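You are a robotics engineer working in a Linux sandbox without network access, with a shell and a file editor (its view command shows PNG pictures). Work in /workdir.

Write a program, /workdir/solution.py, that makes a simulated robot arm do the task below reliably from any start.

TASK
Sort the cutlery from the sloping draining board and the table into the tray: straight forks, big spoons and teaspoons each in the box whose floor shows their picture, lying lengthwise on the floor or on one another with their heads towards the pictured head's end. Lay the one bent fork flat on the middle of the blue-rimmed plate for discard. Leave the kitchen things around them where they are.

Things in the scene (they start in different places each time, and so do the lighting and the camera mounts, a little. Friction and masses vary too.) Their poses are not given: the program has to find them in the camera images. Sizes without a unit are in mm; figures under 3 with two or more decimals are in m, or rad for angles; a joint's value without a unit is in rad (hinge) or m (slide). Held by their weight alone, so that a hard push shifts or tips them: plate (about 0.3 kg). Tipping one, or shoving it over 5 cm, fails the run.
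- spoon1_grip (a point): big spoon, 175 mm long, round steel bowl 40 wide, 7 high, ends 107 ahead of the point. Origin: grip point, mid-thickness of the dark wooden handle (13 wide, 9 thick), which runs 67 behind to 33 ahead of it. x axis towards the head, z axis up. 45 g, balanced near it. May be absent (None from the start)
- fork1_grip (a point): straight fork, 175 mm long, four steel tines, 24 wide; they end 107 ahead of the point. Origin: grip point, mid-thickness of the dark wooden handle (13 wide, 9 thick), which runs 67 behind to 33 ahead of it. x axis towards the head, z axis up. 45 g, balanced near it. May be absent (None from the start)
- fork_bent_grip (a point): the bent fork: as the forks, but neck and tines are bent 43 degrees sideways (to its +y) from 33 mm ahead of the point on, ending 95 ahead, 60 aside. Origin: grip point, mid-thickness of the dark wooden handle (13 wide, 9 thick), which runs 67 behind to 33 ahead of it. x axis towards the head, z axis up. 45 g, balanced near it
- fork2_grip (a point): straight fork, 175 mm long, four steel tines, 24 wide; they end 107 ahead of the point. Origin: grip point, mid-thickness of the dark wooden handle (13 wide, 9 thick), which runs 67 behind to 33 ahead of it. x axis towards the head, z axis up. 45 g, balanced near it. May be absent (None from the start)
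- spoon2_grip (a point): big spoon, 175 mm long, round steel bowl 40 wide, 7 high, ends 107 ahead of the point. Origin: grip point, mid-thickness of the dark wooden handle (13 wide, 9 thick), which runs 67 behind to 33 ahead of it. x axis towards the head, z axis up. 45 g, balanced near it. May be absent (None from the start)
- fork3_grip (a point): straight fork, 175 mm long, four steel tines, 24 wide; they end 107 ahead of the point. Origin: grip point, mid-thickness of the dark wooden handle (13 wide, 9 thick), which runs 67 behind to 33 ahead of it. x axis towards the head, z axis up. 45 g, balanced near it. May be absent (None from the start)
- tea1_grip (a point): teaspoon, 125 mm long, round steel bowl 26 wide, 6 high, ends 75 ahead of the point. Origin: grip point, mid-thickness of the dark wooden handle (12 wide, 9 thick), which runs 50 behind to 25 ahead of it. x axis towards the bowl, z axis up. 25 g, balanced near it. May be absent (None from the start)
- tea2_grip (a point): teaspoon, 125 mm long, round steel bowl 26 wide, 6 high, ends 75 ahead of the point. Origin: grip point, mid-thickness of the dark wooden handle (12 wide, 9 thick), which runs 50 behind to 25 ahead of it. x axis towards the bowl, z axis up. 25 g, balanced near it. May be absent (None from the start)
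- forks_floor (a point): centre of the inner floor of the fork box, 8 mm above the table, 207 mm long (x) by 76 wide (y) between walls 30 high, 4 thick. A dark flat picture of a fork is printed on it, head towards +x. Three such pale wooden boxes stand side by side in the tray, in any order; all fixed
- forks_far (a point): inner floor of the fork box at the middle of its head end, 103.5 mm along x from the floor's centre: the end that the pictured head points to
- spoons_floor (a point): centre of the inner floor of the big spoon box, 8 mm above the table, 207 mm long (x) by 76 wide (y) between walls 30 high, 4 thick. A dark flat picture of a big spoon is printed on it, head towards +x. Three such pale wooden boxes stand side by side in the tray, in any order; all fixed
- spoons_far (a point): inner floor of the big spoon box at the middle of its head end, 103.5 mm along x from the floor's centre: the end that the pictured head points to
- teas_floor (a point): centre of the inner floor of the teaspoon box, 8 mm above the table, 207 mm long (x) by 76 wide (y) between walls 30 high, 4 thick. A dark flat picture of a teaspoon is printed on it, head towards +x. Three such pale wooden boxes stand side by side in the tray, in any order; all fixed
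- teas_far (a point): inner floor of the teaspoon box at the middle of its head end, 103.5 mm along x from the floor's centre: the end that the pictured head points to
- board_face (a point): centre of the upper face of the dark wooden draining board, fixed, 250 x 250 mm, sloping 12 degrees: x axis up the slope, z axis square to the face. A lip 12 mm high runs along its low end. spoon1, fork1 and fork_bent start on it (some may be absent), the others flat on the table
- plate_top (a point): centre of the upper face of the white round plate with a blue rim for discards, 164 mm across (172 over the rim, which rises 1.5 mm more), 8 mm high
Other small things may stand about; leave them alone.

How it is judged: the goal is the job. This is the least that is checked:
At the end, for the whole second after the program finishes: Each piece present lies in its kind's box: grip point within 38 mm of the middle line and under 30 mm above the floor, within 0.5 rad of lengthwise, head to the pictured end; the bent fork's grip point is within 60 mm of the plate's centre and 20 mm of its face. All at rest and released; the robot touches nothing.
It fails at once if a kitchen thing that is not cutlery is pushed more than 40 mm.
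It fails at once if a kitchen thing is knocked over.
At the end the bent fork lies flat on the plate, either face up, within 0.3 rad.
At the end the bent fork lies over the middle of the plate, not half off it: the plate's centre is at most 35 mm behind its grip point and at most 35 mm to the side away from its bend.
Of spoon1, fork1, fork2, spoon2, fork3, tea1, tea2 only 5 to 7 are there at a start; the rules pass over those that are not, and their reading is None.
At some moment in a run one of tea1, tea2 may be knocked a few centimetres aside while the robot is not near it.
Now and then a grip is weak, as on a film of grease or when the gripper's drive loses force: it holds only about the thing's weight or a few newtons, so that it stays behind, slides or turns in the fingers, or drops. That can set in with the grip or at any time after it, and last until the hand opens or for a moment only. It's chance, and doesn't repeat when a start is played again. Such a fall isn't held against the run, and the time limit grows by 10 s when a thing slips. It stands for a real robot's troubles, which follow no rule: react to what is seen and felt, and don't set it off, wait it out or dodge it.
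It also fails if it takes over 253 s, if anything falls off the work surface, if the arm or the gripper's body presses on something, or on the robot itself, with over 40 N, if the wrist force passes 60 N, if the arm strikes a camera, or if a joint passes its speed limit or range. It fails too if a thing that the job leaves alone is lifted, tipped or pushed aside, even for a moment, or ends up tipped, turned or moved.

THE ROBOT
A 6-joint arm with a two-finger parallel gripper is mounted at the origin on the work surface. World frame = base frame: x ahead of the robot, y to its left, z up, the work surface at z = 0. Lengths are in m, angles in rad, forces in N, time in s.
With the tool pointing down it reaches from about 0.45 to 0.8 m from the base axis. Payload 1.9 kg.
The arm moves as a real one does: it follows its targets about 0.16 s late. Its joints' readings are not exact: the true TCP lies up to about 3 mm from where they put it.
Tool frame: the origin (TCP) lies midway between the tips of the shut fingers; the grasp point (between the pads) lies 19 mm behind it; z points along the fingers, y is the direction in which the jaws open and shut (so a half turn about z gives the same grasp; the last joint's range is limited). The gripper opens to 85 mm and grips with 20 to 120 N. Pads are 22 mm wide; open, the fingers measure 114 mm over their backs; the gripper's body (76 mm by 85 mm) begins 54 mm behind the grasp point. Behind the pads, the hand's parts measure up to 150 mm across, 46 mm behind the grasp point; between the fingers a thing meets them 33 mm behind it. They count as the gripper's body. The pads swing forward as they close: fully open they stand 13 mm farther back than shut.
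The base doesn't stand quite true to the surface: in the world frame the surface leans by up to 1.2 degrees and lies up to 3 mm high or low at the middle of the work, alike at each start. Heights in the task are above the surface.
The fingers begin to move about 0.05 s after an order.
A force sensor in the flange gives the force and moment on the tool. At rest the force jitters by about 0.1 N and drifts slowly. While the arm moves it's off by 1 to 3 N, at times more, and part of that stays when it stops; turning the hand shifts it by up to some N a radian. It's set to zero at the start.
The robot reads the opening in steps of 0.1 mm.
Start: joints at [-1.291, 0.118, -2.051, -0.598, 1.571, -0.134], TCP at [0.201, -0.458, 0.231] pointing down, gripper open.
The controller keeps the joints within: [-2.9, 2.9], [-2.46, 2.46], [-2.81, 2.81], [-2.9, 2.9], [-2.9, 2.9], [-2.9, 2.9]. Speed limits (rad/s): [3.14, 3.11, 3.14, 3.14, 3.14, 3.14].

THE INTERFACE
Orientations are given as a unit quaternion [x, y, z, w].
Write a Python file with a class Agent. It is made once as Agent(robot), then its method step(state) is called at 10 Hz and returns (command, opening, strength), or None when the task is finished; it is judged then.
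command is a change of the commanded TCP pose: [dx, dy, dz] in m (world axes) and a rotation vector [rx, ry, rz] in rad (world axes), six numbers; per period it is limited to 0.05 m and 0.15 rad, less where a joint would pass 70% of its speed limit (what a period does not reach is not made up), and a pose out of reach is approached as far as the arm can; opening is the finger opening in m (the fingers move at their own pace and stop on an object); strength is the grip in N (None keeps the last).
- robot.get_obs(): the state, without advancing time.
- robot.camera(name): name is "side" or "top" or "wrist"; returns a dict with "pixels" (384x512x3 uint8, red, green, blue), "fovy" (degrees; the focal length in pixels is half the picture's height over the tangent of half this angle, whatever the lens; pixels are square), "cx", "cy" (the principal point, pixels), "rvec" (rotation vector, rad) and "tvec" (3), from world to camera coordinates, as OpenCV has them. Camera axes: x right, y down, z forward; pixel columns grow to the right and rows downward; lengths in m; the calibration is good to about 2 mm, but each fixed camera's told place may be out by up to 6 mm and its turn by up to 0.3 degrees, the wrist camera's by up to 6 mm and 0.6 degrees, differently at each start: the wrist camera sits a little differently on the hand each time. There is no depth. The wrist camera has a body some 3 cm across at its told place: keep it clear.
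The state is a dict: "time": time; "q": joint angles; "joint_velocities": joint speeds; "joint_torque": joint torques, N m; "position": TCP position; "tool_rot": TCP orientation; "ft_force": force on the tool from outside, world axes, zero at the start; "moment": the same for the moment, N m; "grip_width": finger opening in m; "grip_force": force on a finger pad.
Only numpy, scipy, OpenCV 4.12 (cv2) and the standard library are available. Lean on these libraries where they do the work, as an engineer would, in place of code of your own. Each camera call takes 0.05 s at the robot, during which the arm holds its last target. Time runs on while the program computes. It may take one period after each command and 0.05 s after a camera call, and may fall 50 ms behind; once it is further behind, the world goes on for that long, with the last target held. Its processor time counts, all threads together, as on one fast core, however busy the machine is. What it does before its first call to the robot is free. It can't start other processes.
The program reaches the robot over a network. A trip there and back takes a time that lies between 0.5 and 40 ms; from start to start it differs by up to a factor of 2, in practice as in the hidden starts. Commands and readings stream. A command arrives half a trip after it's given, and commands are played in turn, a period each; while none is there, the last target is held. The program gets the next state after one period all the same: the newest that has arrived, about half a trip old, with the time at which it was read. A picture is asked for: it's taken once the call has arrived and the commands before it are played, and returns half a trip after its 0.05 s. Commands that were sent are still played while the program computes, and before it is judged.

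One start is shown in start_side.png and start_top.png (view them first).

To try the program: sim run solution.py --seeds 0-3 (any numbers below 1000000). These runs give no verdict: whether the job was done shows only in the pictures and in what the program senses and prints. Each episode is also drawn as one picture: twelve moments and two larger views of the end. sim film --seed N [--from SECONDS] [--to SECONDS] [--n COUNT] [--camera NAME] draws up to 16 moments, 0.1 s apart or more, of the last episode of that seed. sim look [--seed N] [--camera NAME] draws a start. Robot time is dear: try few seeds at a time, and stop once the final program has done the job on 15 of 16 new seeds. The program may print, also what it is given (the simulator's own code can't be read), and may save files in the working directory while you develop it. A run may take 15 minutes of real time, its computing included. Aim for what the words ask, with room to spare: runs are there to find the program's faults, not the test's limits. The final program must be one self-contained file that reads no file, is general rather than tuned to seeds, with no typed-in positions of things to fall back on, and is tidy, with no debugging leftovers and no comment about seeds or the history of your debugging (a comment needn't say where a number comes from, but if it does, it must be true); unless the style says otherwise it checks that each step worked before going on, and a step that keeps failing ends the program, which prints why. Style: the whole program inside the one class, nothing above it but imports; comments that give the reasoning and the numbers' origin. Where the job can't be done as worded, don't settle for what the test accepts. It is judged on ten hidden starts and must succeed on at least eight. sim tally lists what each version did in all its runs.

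View /workdir/start_side.png

View /workdir/start_top.png

```bash
cd /workdir; ls -la; sim --help; nproc; python3 -c "import cv2,scipy,numpy;print(cv2.__version__,scipy.__version__,numpy.__version__)"
```

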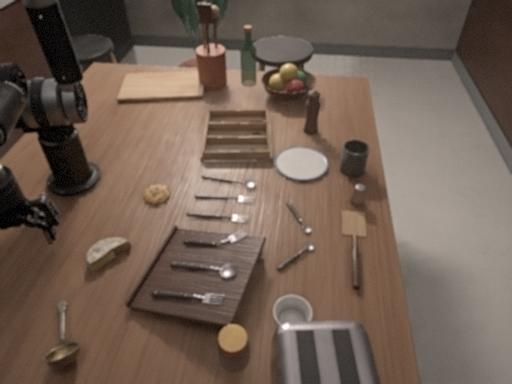

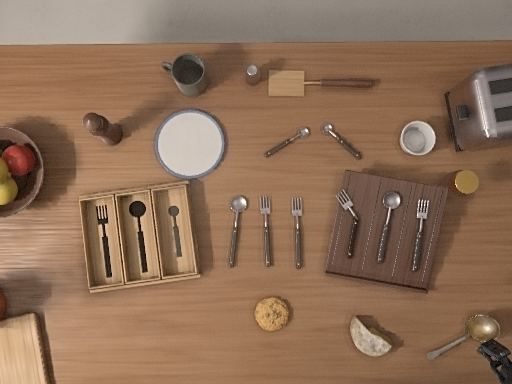

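```text
total 528
drwxr-xr-x  3 agent agent   4096 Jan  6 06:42 .
drwxr-xr-x 23 root  root    4096 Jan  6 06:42 ..
drwxr-xr-x  2 agent agent   4096 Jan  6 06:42 pics
-rw-r--r--  1 agent agent 255871 Jan  1  1970 start_side.png
-rw-r--r--  1 agent agent 269395 Jan  1  1970 start_top.png
usage: sim [-h] {run,look,film,tally} ...

positional arguments:
  {run,look,film,tally}

options:
  -h, --help            show this help message and exit
4
4.12.0 1.16.1 2.3.5
```

```bash
cd /workdir; for c in run look film tally; do sim $c --help; done; sim look --seed 1; sim look --seed 2 --camera top; ls pics
```

```text
usage: sim run [-h] [--seeds SEEDS] [--film] program

positional arguments:
  program

options:
  -h, --help     show this help message and exit
  --seeds SEEDS
  --film
usage: sim look [-h] [--seed SEED] [--camera CAMERA]

options:
  -h, --help       show this help message and exit
  --seed SEED
  --camera CAMERA
usage: sim film [-h] [--seed SEED] [--from START] [--to STOP] [--n N]
                [--camera CAMERA]

options:
  -h, --help       show this help message and exit
  --seed SEED
  --from START
  --to STOP
  --n N
  --camera CAMERA
usage: sim tally [-h] [program]

positional arguments:
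  program

options:
  -h, --help  show this help message and exit
picture: /workdir/pics/look_1.png
picture: /workdir/pics/look_2.png
look_1.png
look_2.png
```

View /workdir/pics/look_1.png

View /workdir/pics/look_2.png

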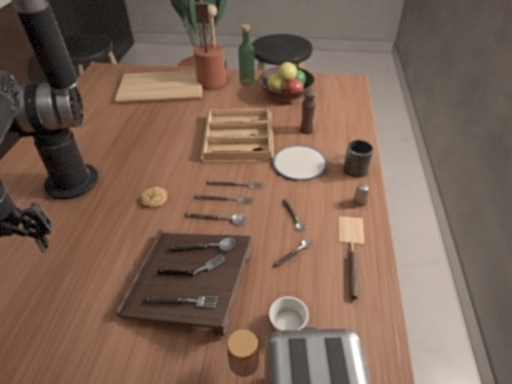

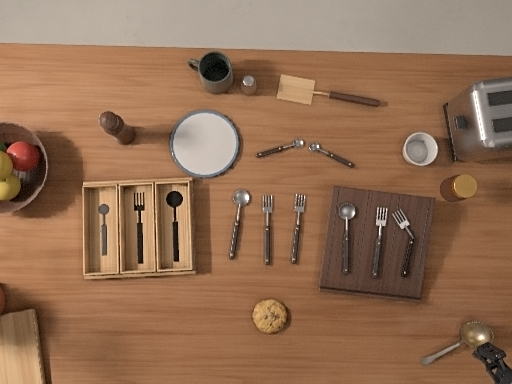

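```bash
cd /workdir; for s in $(seq 3 18); do sim look --seed $s --camera top >/dev/null; done; python3 -c "
import cv2,numpy as np
ims=[cv2.imread(f'pics/look_{s}.png') for s in range(3,19)]
print(ims[0].shape)
for k in range(2):
  a=ims[k*8:k*8+8]+[ims[0]*0]
  cv2.imwrite(f'pics/m{k}.png',np.vstack([np.hstack(a[i*3:i*3+3]) for i in range(3)]))
"; sim look --seed 1 --camera wrist
```

View /workdir/pics/m0.png

View /workdir/pics/m1.png

View /workdir/pics/look_1.png

```text
(384, 512, 3)
picture: /workdir/pics/look_19.png
```

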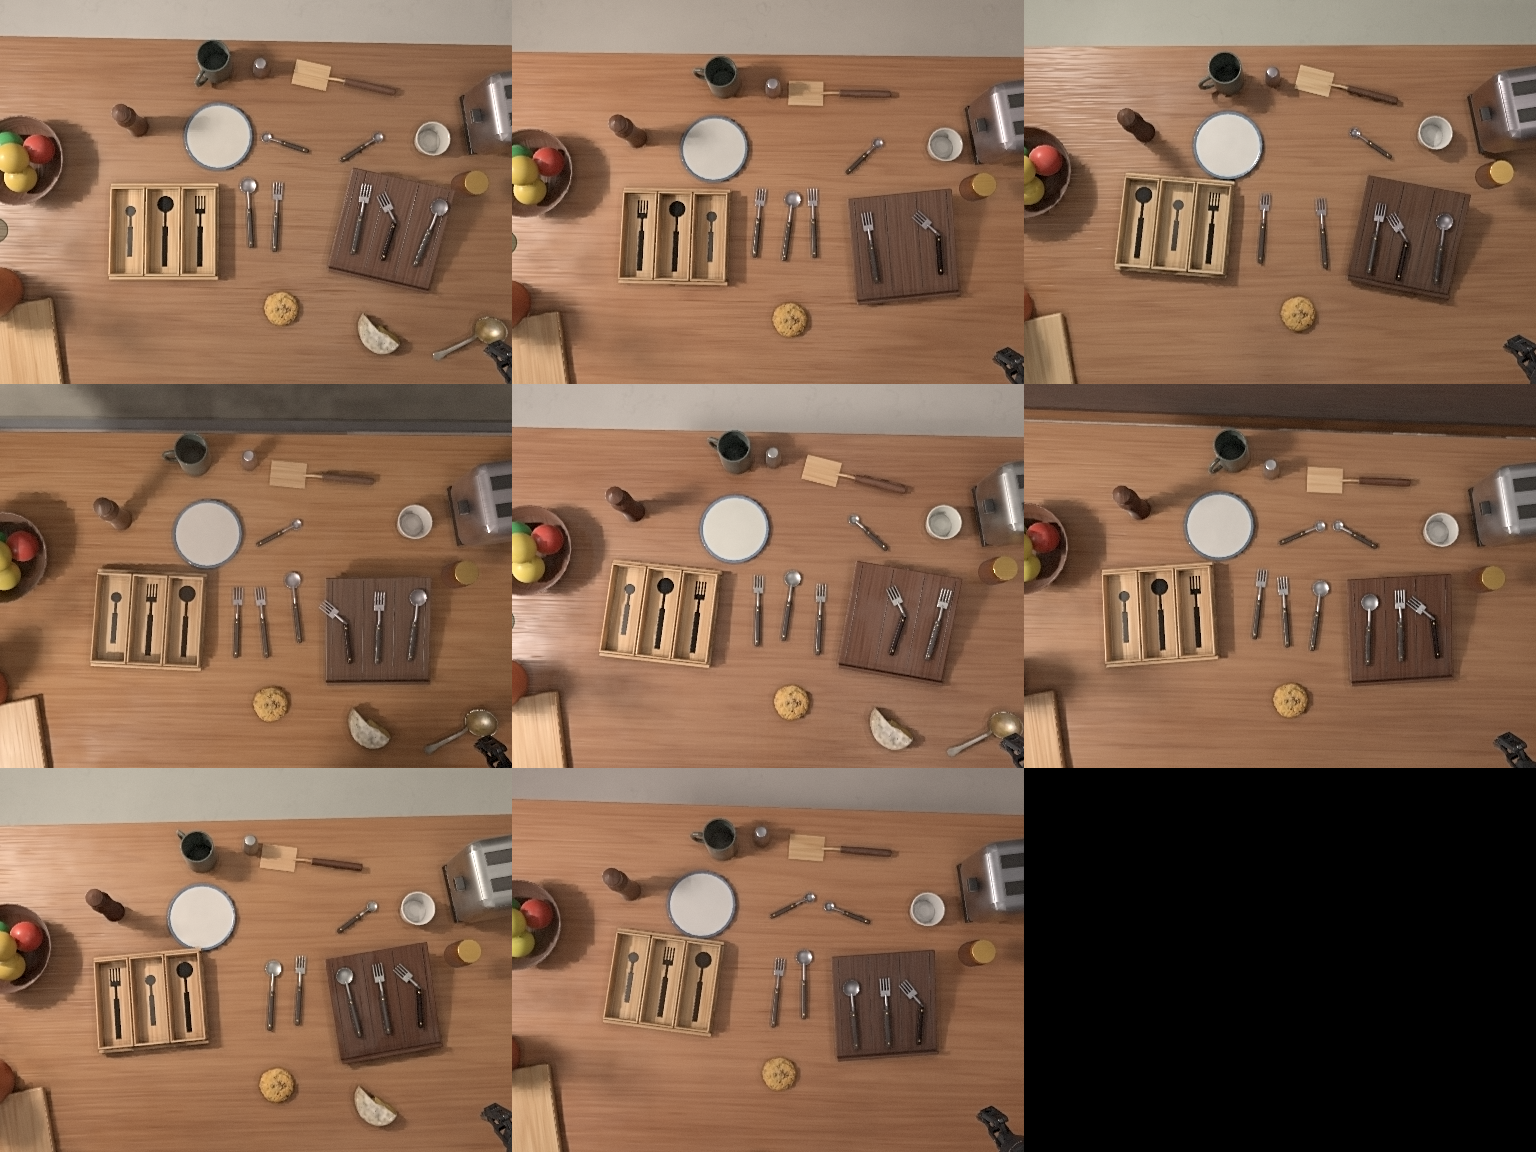

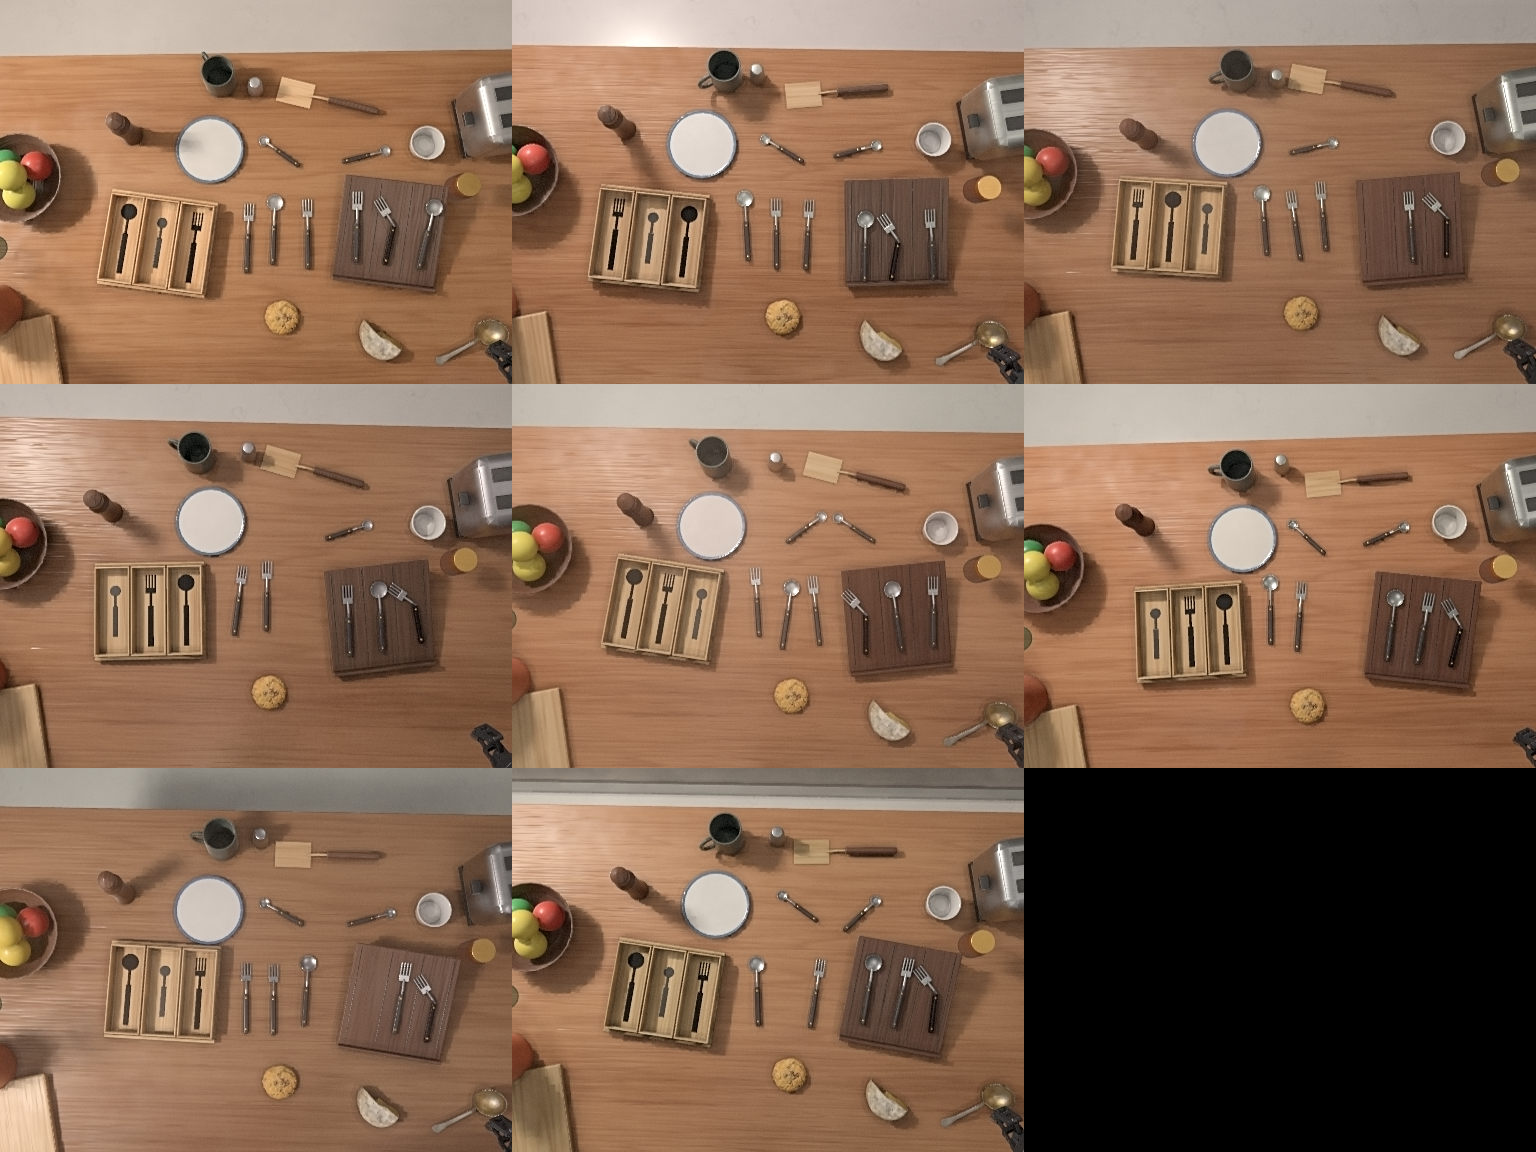

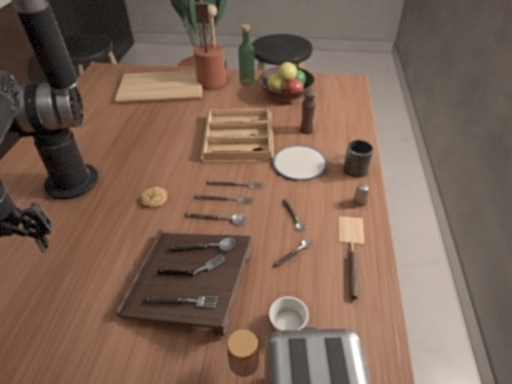

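```bash
cd /workdir; mkdir -p d; cat > probe0.py <<'E'
import numpy as np, pickle, time, os
from scipy.spatial.transform import Rotation as R
class Agent:
    def __init__(s, robot):
        s.r=robot
    def step(s, st):
        print(st)
        d={n:s.r.camera(n) for n in ('top','side','wrist')}
        d['st']=st
        for n in ('top','side','wrist'):
            c=d[n]; Rm=R.from_rotvec(c['rvec']).as_matrix()
            print(n,{k:v for k,v in c.items() if k!='pixels'}, -Rm.T@c['tvec'], Rm.round(3))
        print(R.from_quat(st['tool_rot']).as_matrix().round(3))
        pickle.dump(d,open(f'd/p0_{len(os.listdir("d"))}.pkl','wb'))
        return None
E
sim run probe0.py --seeds 0
```

View /workdir/pics/look_19.png

```text
seed 0: ran (1.52 s)
  peaks (forces smoothed over 0.04 s; joint_speed as a share of its limit): {'wrist_N': 0.03, 'joint_speed': 0.0}
  printed:
    {'time': 0.0, 'q': array([-1.29101046,  0.11819019, -2.0513582 , -0.59755351,  1.57080116,
           -0.13404358]), 'joint_velocities': array([ 8.53744308e-05, -2.01807774e-04, -3.39080915e-04,  2.83954131e-04,
           -5.27324550e-04, -2.27255601e-04]), 'joint_torque': array([-1.25245327e-01, -1.83219744e+01,  1.52138873e+01, -4.42615563e+00,
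           -1.01069870e-02,  1.23970739e-02]), 'position': array([ 0.20099116, -0.45755756,  0.23080102]), 'tool_rot': array([ 8.37292650e-01, -5.46754661e-01, -4.51900231e-04, -3.93605985e-04]), 'ft_force': array([0., 0., 0.]), 'moment': array([-4.81820628e-05, -6.77937016e-04,  4.10091151e-04]), 'grip_force': 0.0, 'grip_width': 0.085347}
    top {'fovy': 43.03352599790578, 'cx': 264.54396703838927, 'cy': 193.3011138052231, 'rvec': array([ 2.15390908, -2.17060673,  0.11044256]), 'tvec': array([-0.01884964,  0.57692406,  1.13475687])} [ 0.45011567 -0.03066353  1.19051479] [[-0.007 -1.    -0.007]
     [-0.994  0.008 -0.109]
     [ 0.109  0.006 -0.994]]
    side {'fovy': 50.85693851346874, 'cx': 253.78217862374316, 'cy': 183.16433763416416, 'rvec': array([ 2.28402153,  0.18304414, -0.06685276]), 'tvec': array([-0.56519187, -0.03493023,  1.25156979])} [ 0.69768462 -0.86709457  0.80527765] [[ 0.988  0.154  0.012]
     [ 0.11  -0.65  -0.752]
     [-0.108  0.744 -0.659]]
    wrist {'fovy': 64.25550204186641, 'cx': 251.5768891376647, 'cy': 188.5602070759153, 'rvec': array([-0.62503348,  2.97406706,  0.47804555]), 'tvec': array([0.00860647, 0.43525983, 0.53596621])} [ 0.24182898 -0.52866594  0.37258024] [[-0.915 -0.403 -0.   ]
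     [-0.382  0.869  0.313]
     [-0.126  0.287 -0.95 ]]
    [[ 0.402 -0.916 -0.   ]
     [-0.916 -0.402  0.001]
     [-0.001 -0.    -1.   ]]
1 run
```

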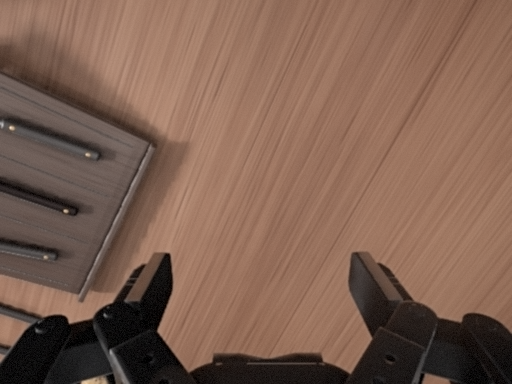

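```bash
cd /workdir; cat > probe1.py <<'E'
import numpy as np, pickle, time, os
from scipy.spatial.transform import Rotation as R
def down(yaw): return R.from_euler('z',yaw)*R.from_euler('x',np.pi)
class Agent:
    def __init__(s, robot):
        s.r=robot; s.g=None; s.op=0.085; s.log=[]; s.pics=[]
    def step(s, st):
        s.st=st
        if s.g is None:
            s.p=st['position'].copy(); s.R=R.from_quat(st['tool_rot']); s.g=s.main()
        try: c=next(s.g)
        except StopIteration:
            pickle.dump((s.log,s.pics),open(f'd/p1_{len(os.listdir("d"))}.pkl','wb')); return None
        s.p=s.p+c[:3]; s.R=R.from_rotvec(c[3:])*s.R
        s.log.append((st,s.p.copy(),s.op))
        return c,s.op,40
    def wait(s,n):
        for _ in range(n): yield np.zeros(6)
    def move(s,p,Rr,v=0.25):
        d=np.array(p)-s.p; w=(Rr*s.R.inv()).as_rotvec()
        n=int(max(np.linalg.norm(d)/v*15,np.linalg.norm(w)/1.0*15,3))+1
        u=np.linspace(0,1,n+1); u=u*u*(3-2*u)
        for k in np.diff(u): yield np.r_[d*k,w*k]
        yield from s.wait(5)
        print(round(s.st['time'],1),p,(s.st['position']-s.p).round(4),s.st['q'].round(2),s.st['ft_force'].round(1))
    def snap(s,*names):
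        s.pics.append({n:s.r.camera(n) for n in names}|{'st':s.r.get_obs()})
    def touch(s):
        f0=s.st['ft_force'].copy()
        for i in range(80):
            if s.st['ft_force'][2]-f0[2]>4: break
            yield np.r_[0,0,-0.0007,0,0,0]
        for i in range(4):
            print(' t',s.st['position'].round(4),s.p[2].round(4),(s.st['ft_force']-f0).round(1)); yield np.zeros(6)
    def main(s):
        s.snap('top','side','wrist')
        D=down(0)
        yield from s.move([.47,-.31,.22],D); s.snap('wrist','top','side')
        yield from s.move([.47,-.31,.13],D); s.snap('wrist')
        s.op=0.04
        yield from s.move([.46,-.03,.13],D); s.snap('wrist','top')
        yield from s.move([.45,-.03,.07],D); s.snap('wrist')
        yield from s.move([.41,-.03,.06],D); s.snap('wrist')
        s.op=0.0
        yield from s.move([.45,.1,.13],D); s.snap('wrist')
        yield from s.move([.47,.28,.13],D); s.snap('wrist','top','side')
        yield from s.move([.66,.10,.16],D); s.snap('wrist')
        yield from s.move([.68,-.05,.10],down(-1.0)); s.snap('wrist')
        yield from s.move([.62,-.05,.02],D); s.snap('wrist')
        yield from s.touch(); s.snap('wrist')
        s.op=0.04
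        yield from s.move([.62,-.05,.012],D)
        yield from s.touch(); s.snap('wrist')
        yield from s.move([.62,-.05,.1],D)
E
sim run probe1.py --seeds 0; ls d
```

```text
seed 0: ran (29.03 s)
  peaks (forces smoothed over 0.04 s; joint_speed as a share of its limit): {'wrist_N': 39.31, 'joint_speed': 0.32}
  printed:
    2.6 [0.47, -0.31, 0.22] [-0.0003 -0.0006  0.0007] [-0.7   0.3  -1.86 -0.59  1.57 -0.7 ] [-6.6 -2.8 -0.4]
    3.9 [0.47, -0.31, 0.13] [ 0.0004 -0.0005  0.0015] [-0.7   0.48 -1.99 -0.9   1.57 -0.7 ] [-6.7 -2.5 -0.3]
    6.2 [0.46, -0.03, 0.13] [ 0.0001 -0.0004  0.0005] [-0.21  0.28 -2.35 -1.06  1.57 -0.21] [-6.4 -2.9 -0.3]
    7.3 [0.45, -0.03, 0.07] [0.0008 0.0009 0.0019] [-0.21  0.49 -2.43 -1.36  1.57 -0.21] [-6.5 -2.3  0. ]
    8.2 [0.41, -0.03, 0.06] [ 0.0005 -0.0002  0.0007] [-0.24  0.52 -2.57 -1.52  1.57 -0.24] [-6.1 -2.5  0.2]
    9.8 [0.45, 0.1, 0.13] [-0.0002 -0.0008 -0.    ] [ 0.07  0.28 -2.35 -1.06  1.57  0.07] [-6.5 -3.1 -0.3]
    11.5 [0.47, 0.28, 0.13] [ 0.0002 -0.0006  0.0007] [ 0.41  0.45 -2.05 -0.93  1.57  0.41] [-6.8 -2.9 -0.2]
    13.8 [0.66, 0.1, 0.16] [-0.0001  0.0001  0.0006] [ 0.05  0.64 -1.54 -0.61  1.57  0.05] [-6.5 -2.5 -0.2]
    16.0 [0.68, -0.05, 0.1] [-0.      0.0001  0.0005] [-0.17  0.77 -1.53 -0.74  1.57  0.83] [-1.4  0.8  0. ]
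    18.1 [0.62, -0.05, 0.02] [ 0.0004 -0.0005  0.0009] [-0.19  0.85 -1.8  -1.08  1.57 -0.19] [-5.9 -2.3  0.5]
     t [ 0.6202 -0.0502 -0.0039] -0.0059 [-10.5   1.4  11.4]
     t [ 0.6203 -0.0502 -0.004 ] -0.0059 [-20.7   3.1  20.6]
     t [ 0.6203 -0.0502 -0.004 ] -0.0059 [-26.5   3.6  25.5]
     t [ 0.6205 -0.0503 -0.0039] -0.0059 [-16.    2.7  16.4]
    23.2 [0.62, -0.05, 0.012] [ 0.0001 -0.0009  0.0003] [-0.19  0.87 -1.8  -1.1   1.57 -0.19] [-6.4 -2.7 -0. ]
     t [ 0.6203 -0.0501 -0.0053] -0.0076 [-12.6   1.7  15.2]
     t [ 0.6204 -0.0502 -0.0054] -0.0076 [-21.3   2.8  23.5]
     t [ 0.6205 -0.0501 -0.0054] -0.0076 [-25.3   3.2  27.3]
     t [ 0.6205 -0.0501 -0.0055] -0.0076 [-26.5   3.5  28.4]
    27.7 [0.62, -0.05, 0.1] [-0.0002 -0.0001 -0.0006] [-0.19  0.66 -1.79 -0.88  1.57 -0.19] [-6.7 -2.3 -0.1]
seed 0 drawn, picture: /workdir/pics/film_2_0.png
1 run
p0_0.pkl
p1_1.pkl
```

```bash
cd /workdir; cat > v1.py <<'E'
import pickle,cv2,numpy as np
log,pics=pickle.load(open('d/p1_1.pkl','rb'))
ims=[p['wrist']['pixels'][:,:,::-1] for p in pics]
cv2.imwrite('pics/w.png',np.vstack([np.hstack(ims[i*3:i*3+3]) for i in range(4)]))
cv2.imwrite('pics/t.png',np.vstack([np.hstack([pics[i][n]['pixels'][:,:,::-1] for i,n in r]) for r in ([(1,'top'),(3,'top'),(7,'top')],[(0,'side'),(1,'side'),(7,'side')])]))
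for st,p,o in log:
    if 18<st['time']<23.5 or st['time']<2.7 or 3.8<st['time']<5 or 8.1<st['time']<9.3: print(round(st['time'],2),(st['position']*1000).round(1),(p*1000).round(1),st['ft_force'].round(1),st['grip_width'],st['grip_force'])
E
python3 v1.py
```

View /workdir/pics/w.png

View /workdir/pics/t.png

```text
0.0 [ 201.  -457.6  230.8] [ 203.1 -456.4  230.7] [0. 0. 0.] 0.085347 0.0
0.31 [ 201.  -457.5  230.8] [ 209.3 -453.   230.5] [ 0.1 -0.1 -0.1] 0.08502 0.0
0.41 [ 201.3 -457.4  230.8] [ 219.  -447.7  230.1] [-0.9 -0.4  0.2] 0.08502 0.0
0.51 [ 204.9 -455.8  230.8] [ 231.7 -440.7  229.6] [-1.2  0.  -0.3] 0.08502 0.0
0.61 [ 212.2 -451.9  230.3] [ 247.1 -432.3  229. ] [-1.6 -0.1 -0. ] 0.08502 0.0
0.71 [ 222.9 -446.   229.7] [ 264.5 -422.7  228.2] [-2.4 -0.6  0.3] 0.08502 0.0
0.81 [ 236.4 -438.7  229.5] [ 283.6 -412.2  227.5] [-2.6 -0.6 -0.3] 0.08502 0.0
0.91 [ 252.1 -430.1  229.7] [ 303.9 -401.1  226.7] [-2.2 -0.8 -0.9] 0.08502 0.0
1.01 [ 269.5 -420.1  229.9] [ 324.9 -389.6  225.8] [-1.8  0.2 -0.2] 0.08502 0.0
1.11 [ 287.9 -408.4  227.9] [ 346.1 -378.   225. ] [-2.7  0.4 -0.5] 0.08502 0.0
1.21 [ 307.8 -397.2  226.8] [ 367.1 -366.5  224.1] [-2.5  0.8 -0.5] 0.08502 0.0
1.31 [ 328.6 -385.9  226.1] [ 387.4 -355.3  223.3] [-5.6  0.1 -0.6] 0.08502 0.0
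1.41 [ 349.4 -374.5  225.3] [ 406.5 -344.9  222.6] [-4.5  0.5 -0.7] 0.08502 0.0
1.51 [ 370.  -363.4  224.7] [ 423.9 -335.3  221.9] [-4.  -0.4 -0.6] 0.08502 0.0
1.61 [ 390.1 -352.8  224.3] [ 439.3 -326.9  221.2] [-5.1  0.2  0.6] 0.08502 0.0
1.71 [ 409.  -343.1  224.2] [ 452.  -319.9  220.7] [-4.9 -1.  -0.3] 0.08502 0.0
1.81 [ 425.9 -333.8  223.7] [ 461.7 -314.6  220.3] [-6.1 -1.2 -0.8] 0.08502 0.0
1.91 [ 440.5 -325.7  223. ] [ 467.8 -311.2  220.1] [-5.6 -2.4 -0.1] 0.08502 0.0
2.01 [ 452.4 -319.1  222.4] [ 470. -310.  220.] [-5.9 -2.5 -0. ] 0.08502 0.0
2.11 [ 461.3 -314.6  221.6] [ 470. -310.  220.] [-6.4 -2.1 -0.1] 0.08502 0.0
2.21 [ 466.5 -312.   221. ] [ 470. -310.  220.] [-7.5 -2.4 -0. ] 0.08502 0.0
2.31 [ 468.7 -310.9  220.7] [ 470. -310.  220.] [-6.8 -2.2  0.1] 0.08502 0.0
2.41 [ 469.3 -310.6  220.7] [ 470. -310.  220.] [-6.7 -2.7 -0.5] 0.08502 0.0
2.51 [ 469.6 -310.6  220.7] [ 470. -310.  220.] [-7.1 -2.8 -0.5] 0.08502 0.0
2.61 [ 469.7 -310.6  220.7] [ 470.  -310.   213.3] [-6.6 -2.8 -0.4] 0.08502 0.0
3.83 [ 470.6 -310.6  131.9] [ 470. -310.  130.] [-6.5 -2.7  0.2] 0.08502 0.0
3.93 [ 470.4 -310.5  131.5] [ 469.9 -307.2  130. ] [-6.7 -2.5 -0.3] 0.08502 0.0
4.11 [ 470.2 -310.3  130.9] [ 469.6 -299.3  130. ] [-6.5 -2.6  0.1] 0.082622 0.0
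4.21 [ 470.  -308.8  130.1] [ 469.2 -286.9  130. ] [-6.1 -3.1  0.5] 0.06932400000000001 0.0
4.31 [ 469.4 -303.6  128. ] [ 468.6 -270.8  130. ] [-6.3 -3.3 -0.9] 0.054827 0.0
4.41 [ 469.1 -294.5  128.1] [ 467.9 -251.6  130. ] [-7.  -2.6 -0.2] 0.040657000000000006 0.0
4.51 [ 469.  -281.6  129.3] [ 467.1 -230.   130. ] [-6.2 -3.4 -0.5] 0.040003000000000004 0.0
4.61 [ 468.6 -265.   130. ] [ 466.3 -206.7  130. ] [-6.4 -2.8  0.1] 0.040003000000000004 0.0
4.71 [ 468.1 -245.6  130.1] [ 465.4 -182.3  130. ] [-6.7 -4.   0.4] 0.040003000000000004 0.0
4.81 [ 467.4 -223.9  130.1] [ 464.6 -157.7  130. ] [-6.6 -4.  -0.3] 0.040003000000000004 0.0
4.91 [ 466.6 -200.7  130.1] [ 463.7 -133.3  130. ] [-5.5 -3.4  0.1] 0.040003000000000004 0.0
8.14 [410.8 -30.2  60.8] [410. -30.  60.] [-6.1 -2.5  0.2] 0.040003000000000004 0.0
8.24 [410.5 -30.2  60.7] [411.1 -26.4  62. ] [-6.1 -2.5  0.2] 0.040003000000000004 0.0
8.42 [410.3 -30.3  60.6] [414.2 -16.5  67.3] [-6.1 -2.5  0. ] 0.037605 0.0
8.52 [410.  -29.7  60.6] [418.6  -1.9  75.1] [-6.3 -3.1 -0. ] 0.022999000000000002 0.0
8.62 [409.5 -23.7  61.9] [424.1  15.8  84.6] [-6.9 -4.4 -1.2] 0.007957 0.0
8.72 [413.6 -13.1  68.2] [430.  35.  95.] [-6.4 -3.6  0.6] 0.0 0.0
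8.82 [418.7   1.3  76.2] [435.9  54.2 105.4] [-6.8 -2.7 -1.4] 0.0 0.0
8.92 [424.3  18.5  85.5] [441.4  71.9 114.9] [-7.1 -3.   0.4] 0.0 0.0
9.02 [430.4  36.8  95.6] [445.8  86.5 122.7] [-6.8 -3.   0.2] 0.0 0.0
9.12 [436.3  55.  105.6] [448.9  96.4 128. ] [-7.1 -3.3  0.5] 0.0 0.0
9.22 [441.5  71.4 114.6] [450. 100. 130.] [-7.  -3.5 -0.8] 0.0 0.0
18.07 [620.4 -50.5  20.9] [620.  -50.   19.3] [-5.9 -2.3  0.5] 0.0 0.0
18.26 [620.2 -50.5  20.6] [620.  -50.   18.6] [-6.1 -2.6  0.4] 0.0 0.0
18.36 [620.1 -50.5  20.3] [620.  -50.   17.9] [-6.1 -2.6  0.6] 0.0 0.0
18.46 [620.1 -50.5  19.7] [620.  -50.   17.2] [-6.2 -2.8  0.4] 0.0 0.0
18.56 [620.  -50.3  18.9] [620.  -50.   16.5] [-6.6 -2.6  0.8] 0.0 0.0
18.66 [619.9 -50.3  18.1] [620.  -50.   15.8] [-6.1 -2.5 -0. ] 0.0 0.0
18.76 [619.9 -50.3  17.4] [620.  -50.   15.1] [-6.5 -2.5  0.4] 0.0 0.0
18.86 [619.8 -50.3  16.7] [620.  -50.   14.4] [-6.3 -2.2  0.3] 0.0 0.0
18.96 [619.8 -50.1  15.9] [620.  -50.   13.7] [-6.1 -2.7  0.4] 0.0 0.0
19.06 [619.7 -50.1  15.1] [620. -50.  13.] [-6.3 -2.9  0.5] 0.0 0.0
19.16 [619.6 -50.1  14.4] [620.  -50.   12.3] [-6.5 -2.6  0.5] 0.0 0.0
19.26 [619.5 -50.1  13.6] [620.  -50.   11.6] [-6.6 -2.4  0.2] 0.0 0.0
19.36 [619.4 -50.   12.9] [620.  -50.   10.9] [-6.8 -2.7 -0.3] 0.0 0.0
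19.46 [619.3 -50.1  12.1] [620.  -50.   10.2] [-6.6 -2.4  0.4] 0.0 0.0
19.56 [619.2 -50.   11.3] [620.  -50.    9.5] [-6.  -2.5  0.5] 0.0 0.0
19.66 [619.2 -50.   10.6] [620.  -50.    8.8] [-6.5 -1.9  0.5] 0.0 0.0
19.76 [619.6 -50.1  10.2] [620.  -50.    8.1] [-6.4 -2.4  0.4] 0.0 0.0
19.86 [619.8 -50.2   9.7] [620.  -50.    7.4] [-6.5 -2.6  0.5] 0.0 0.0
19.96 [619.9 -50.2   9. ] [620.  -50.    6.7] [-6.5 -2.5  0.7] 0.0 0.0
20.06 [620.  -50.2   8.4] [620. -50.   6.] [-6.3 -2.4  0.4] 0.0 0.0
20.16 [620.  -50.2   7.7] [620.  -50.    5.3] [-6.3 -2.4  0.5] 0.0 0.0
20.26 [620.  -50.2   7. ] [620.  -50.    4.6] [-6.3 -2.4  0.4] 0.0 0.0
20.36 [620.  -50.2   6.3] [620.  -50.    3.9] [-6.7 -2.5  0.3] 0.0 0.0
20.46 [620.1 -50.2   5.6] [620.  -50.    3.2] [-6.4 -2.6  0.3] 0.0 0.0
20.56 [620.1 -50.2   5. ] [620.  -50.    2.5] [-6.1 -2.6  0.3] 0.0 0.0
20.66 [620.1 -50.2   4.2] [620.  -50.    1.8] [-6.1 -2.6  0. ] 0.0 0.0
20.76 [620.1 -50.2   3.5] [620.  -50.    1.1] [-6.2 -2.5  0.2] 0.0 0.0
20.86 [620.1 -50.2   2.9] [ 6.2e+02 -5.0e+01  4.0e-01] [-6.3 -2.7  0.6] 0.0 0.0
20.96 [620.1 -50.2   2.2] [ 6.2e+02 -5.0e+01 -3.0e-01] [-6.3 -2.5  0.4] 0.0 0.0
21.06 [620.1 -50.2   1.4] [620. -50.  -1.] [-6.6 -2.7  0.4] 0.0 0.0
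21.16 [620.1 -50.2   0.7] [620.  -50.   -1.7] [-6.4 -2.6  0.4] 0.0 0.0
21.26 [620.1 -50.2   0. ] [620.  -50.   -2.4] [-6.2 -2.6  0.6] 0.0 0.0
21.36 [620.1 -50.2  -0.7] [620.  -50.   -3.1] [-6.5 -2.3  0.8] 0.0 0.0
21.46 [620.1 -50.2  -1.4] [620.  -50.   -3.8] [-6.5 -2.   0.2] 0.0 0.0
21.56 [620.1 -50.2  -2.1] [620.  -50.   -4.5] [-6.5 -2.2  0.2] 0.0 0.0
21.66 [620.1 -50.2  -2.8] [620.  -50.   -5.2] [-6.5 -2.1  0. ] 0.0 0.0
21.76 [620.1 -50.2  -3.5] [620.  -50.   -5.9] [-6.3 -2.   0.4] 0.0 0.0
21.86 [620.2 -50.2  -3.9] [620.  -50.   -5.9] [-16.4  -1.   11.9] 0.0 5.696365013136528
21.96 [620.3 -50.2  -4. ] [620.  -50.   -5.9] [-26.6   0.7  21.1] 0.0 10.406389347044751
22.06 [620.3 -50.2  -4. ] [620.  -50.   -5.9] [-32.4   1.3  26. ] 0.0 12.76140289963223
22.16 [620.5 -50.3  -3.9] [620.  -50.   -5.9] [-21.9   0.4  16.9] -0.0 8.263206237461418
22.26 [620.5 -50.2  -4. ] [620.  -50.   -3.1] [-28.3   1.   23.8] -0.0 11.80948779641767
22.43 [620.7 -50.5  -3.8] [620.  -50.    3.1] [-7.5 -7.2  9.1] 0.002398 4.0654752462990995
22.53 [621.1 -51.1  -3.6] [620.  -50.    9.2] [-6.3 -3.9  1.6] 0.017004000000000002 0.6971713229563647
22.63 [620.7 -51.   -1.9] [620. -50.  12.] [-7.1 -2.9 -0.7] 0.032046000000000005 0.0
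22.73 [621.5 -51.1   4.6] [620. -50.  12.] [-6.8 -2.3  0.5] 0.040003000000000004 0.0
22.83 [621.7 -51.2  10.2] [620. -50.  12.] [-6.  -1.9 -0.1] 0.040003000000000004 0.0
22.93 [621.2 -51.1  12.3] [620. -50.  12.] [-6.6 -2.  -0.1] 0.040003000000000004 0.0
23.03 [620.5 -51.   12.4] [620. -50.  12.] [-6.6 -2.7 -0.1] 0.040003000000000004 0.0
23.13 [620.2 -50.9  12.2] [620. -50.  12.] [-6.2 -2.8 -0.1] 0.040003000000000004 0.0
23.23 [620.1 -50.9  12.3] [620.  -50.   11.3] [-6.4 -2.7 -0. ] 0.040003000000000004 0.0
23.33 [620.1 -50.9  12.4] [620.  -50.   10.6] [-6.3 -2.5 -0.2] 0.040003000000000004 0.0
23.43 [620.  -50.9  12.3] [620.  -50.    9.9] [-6.3 -2.6 -0.2] 0.040003000000000004 0.0
```

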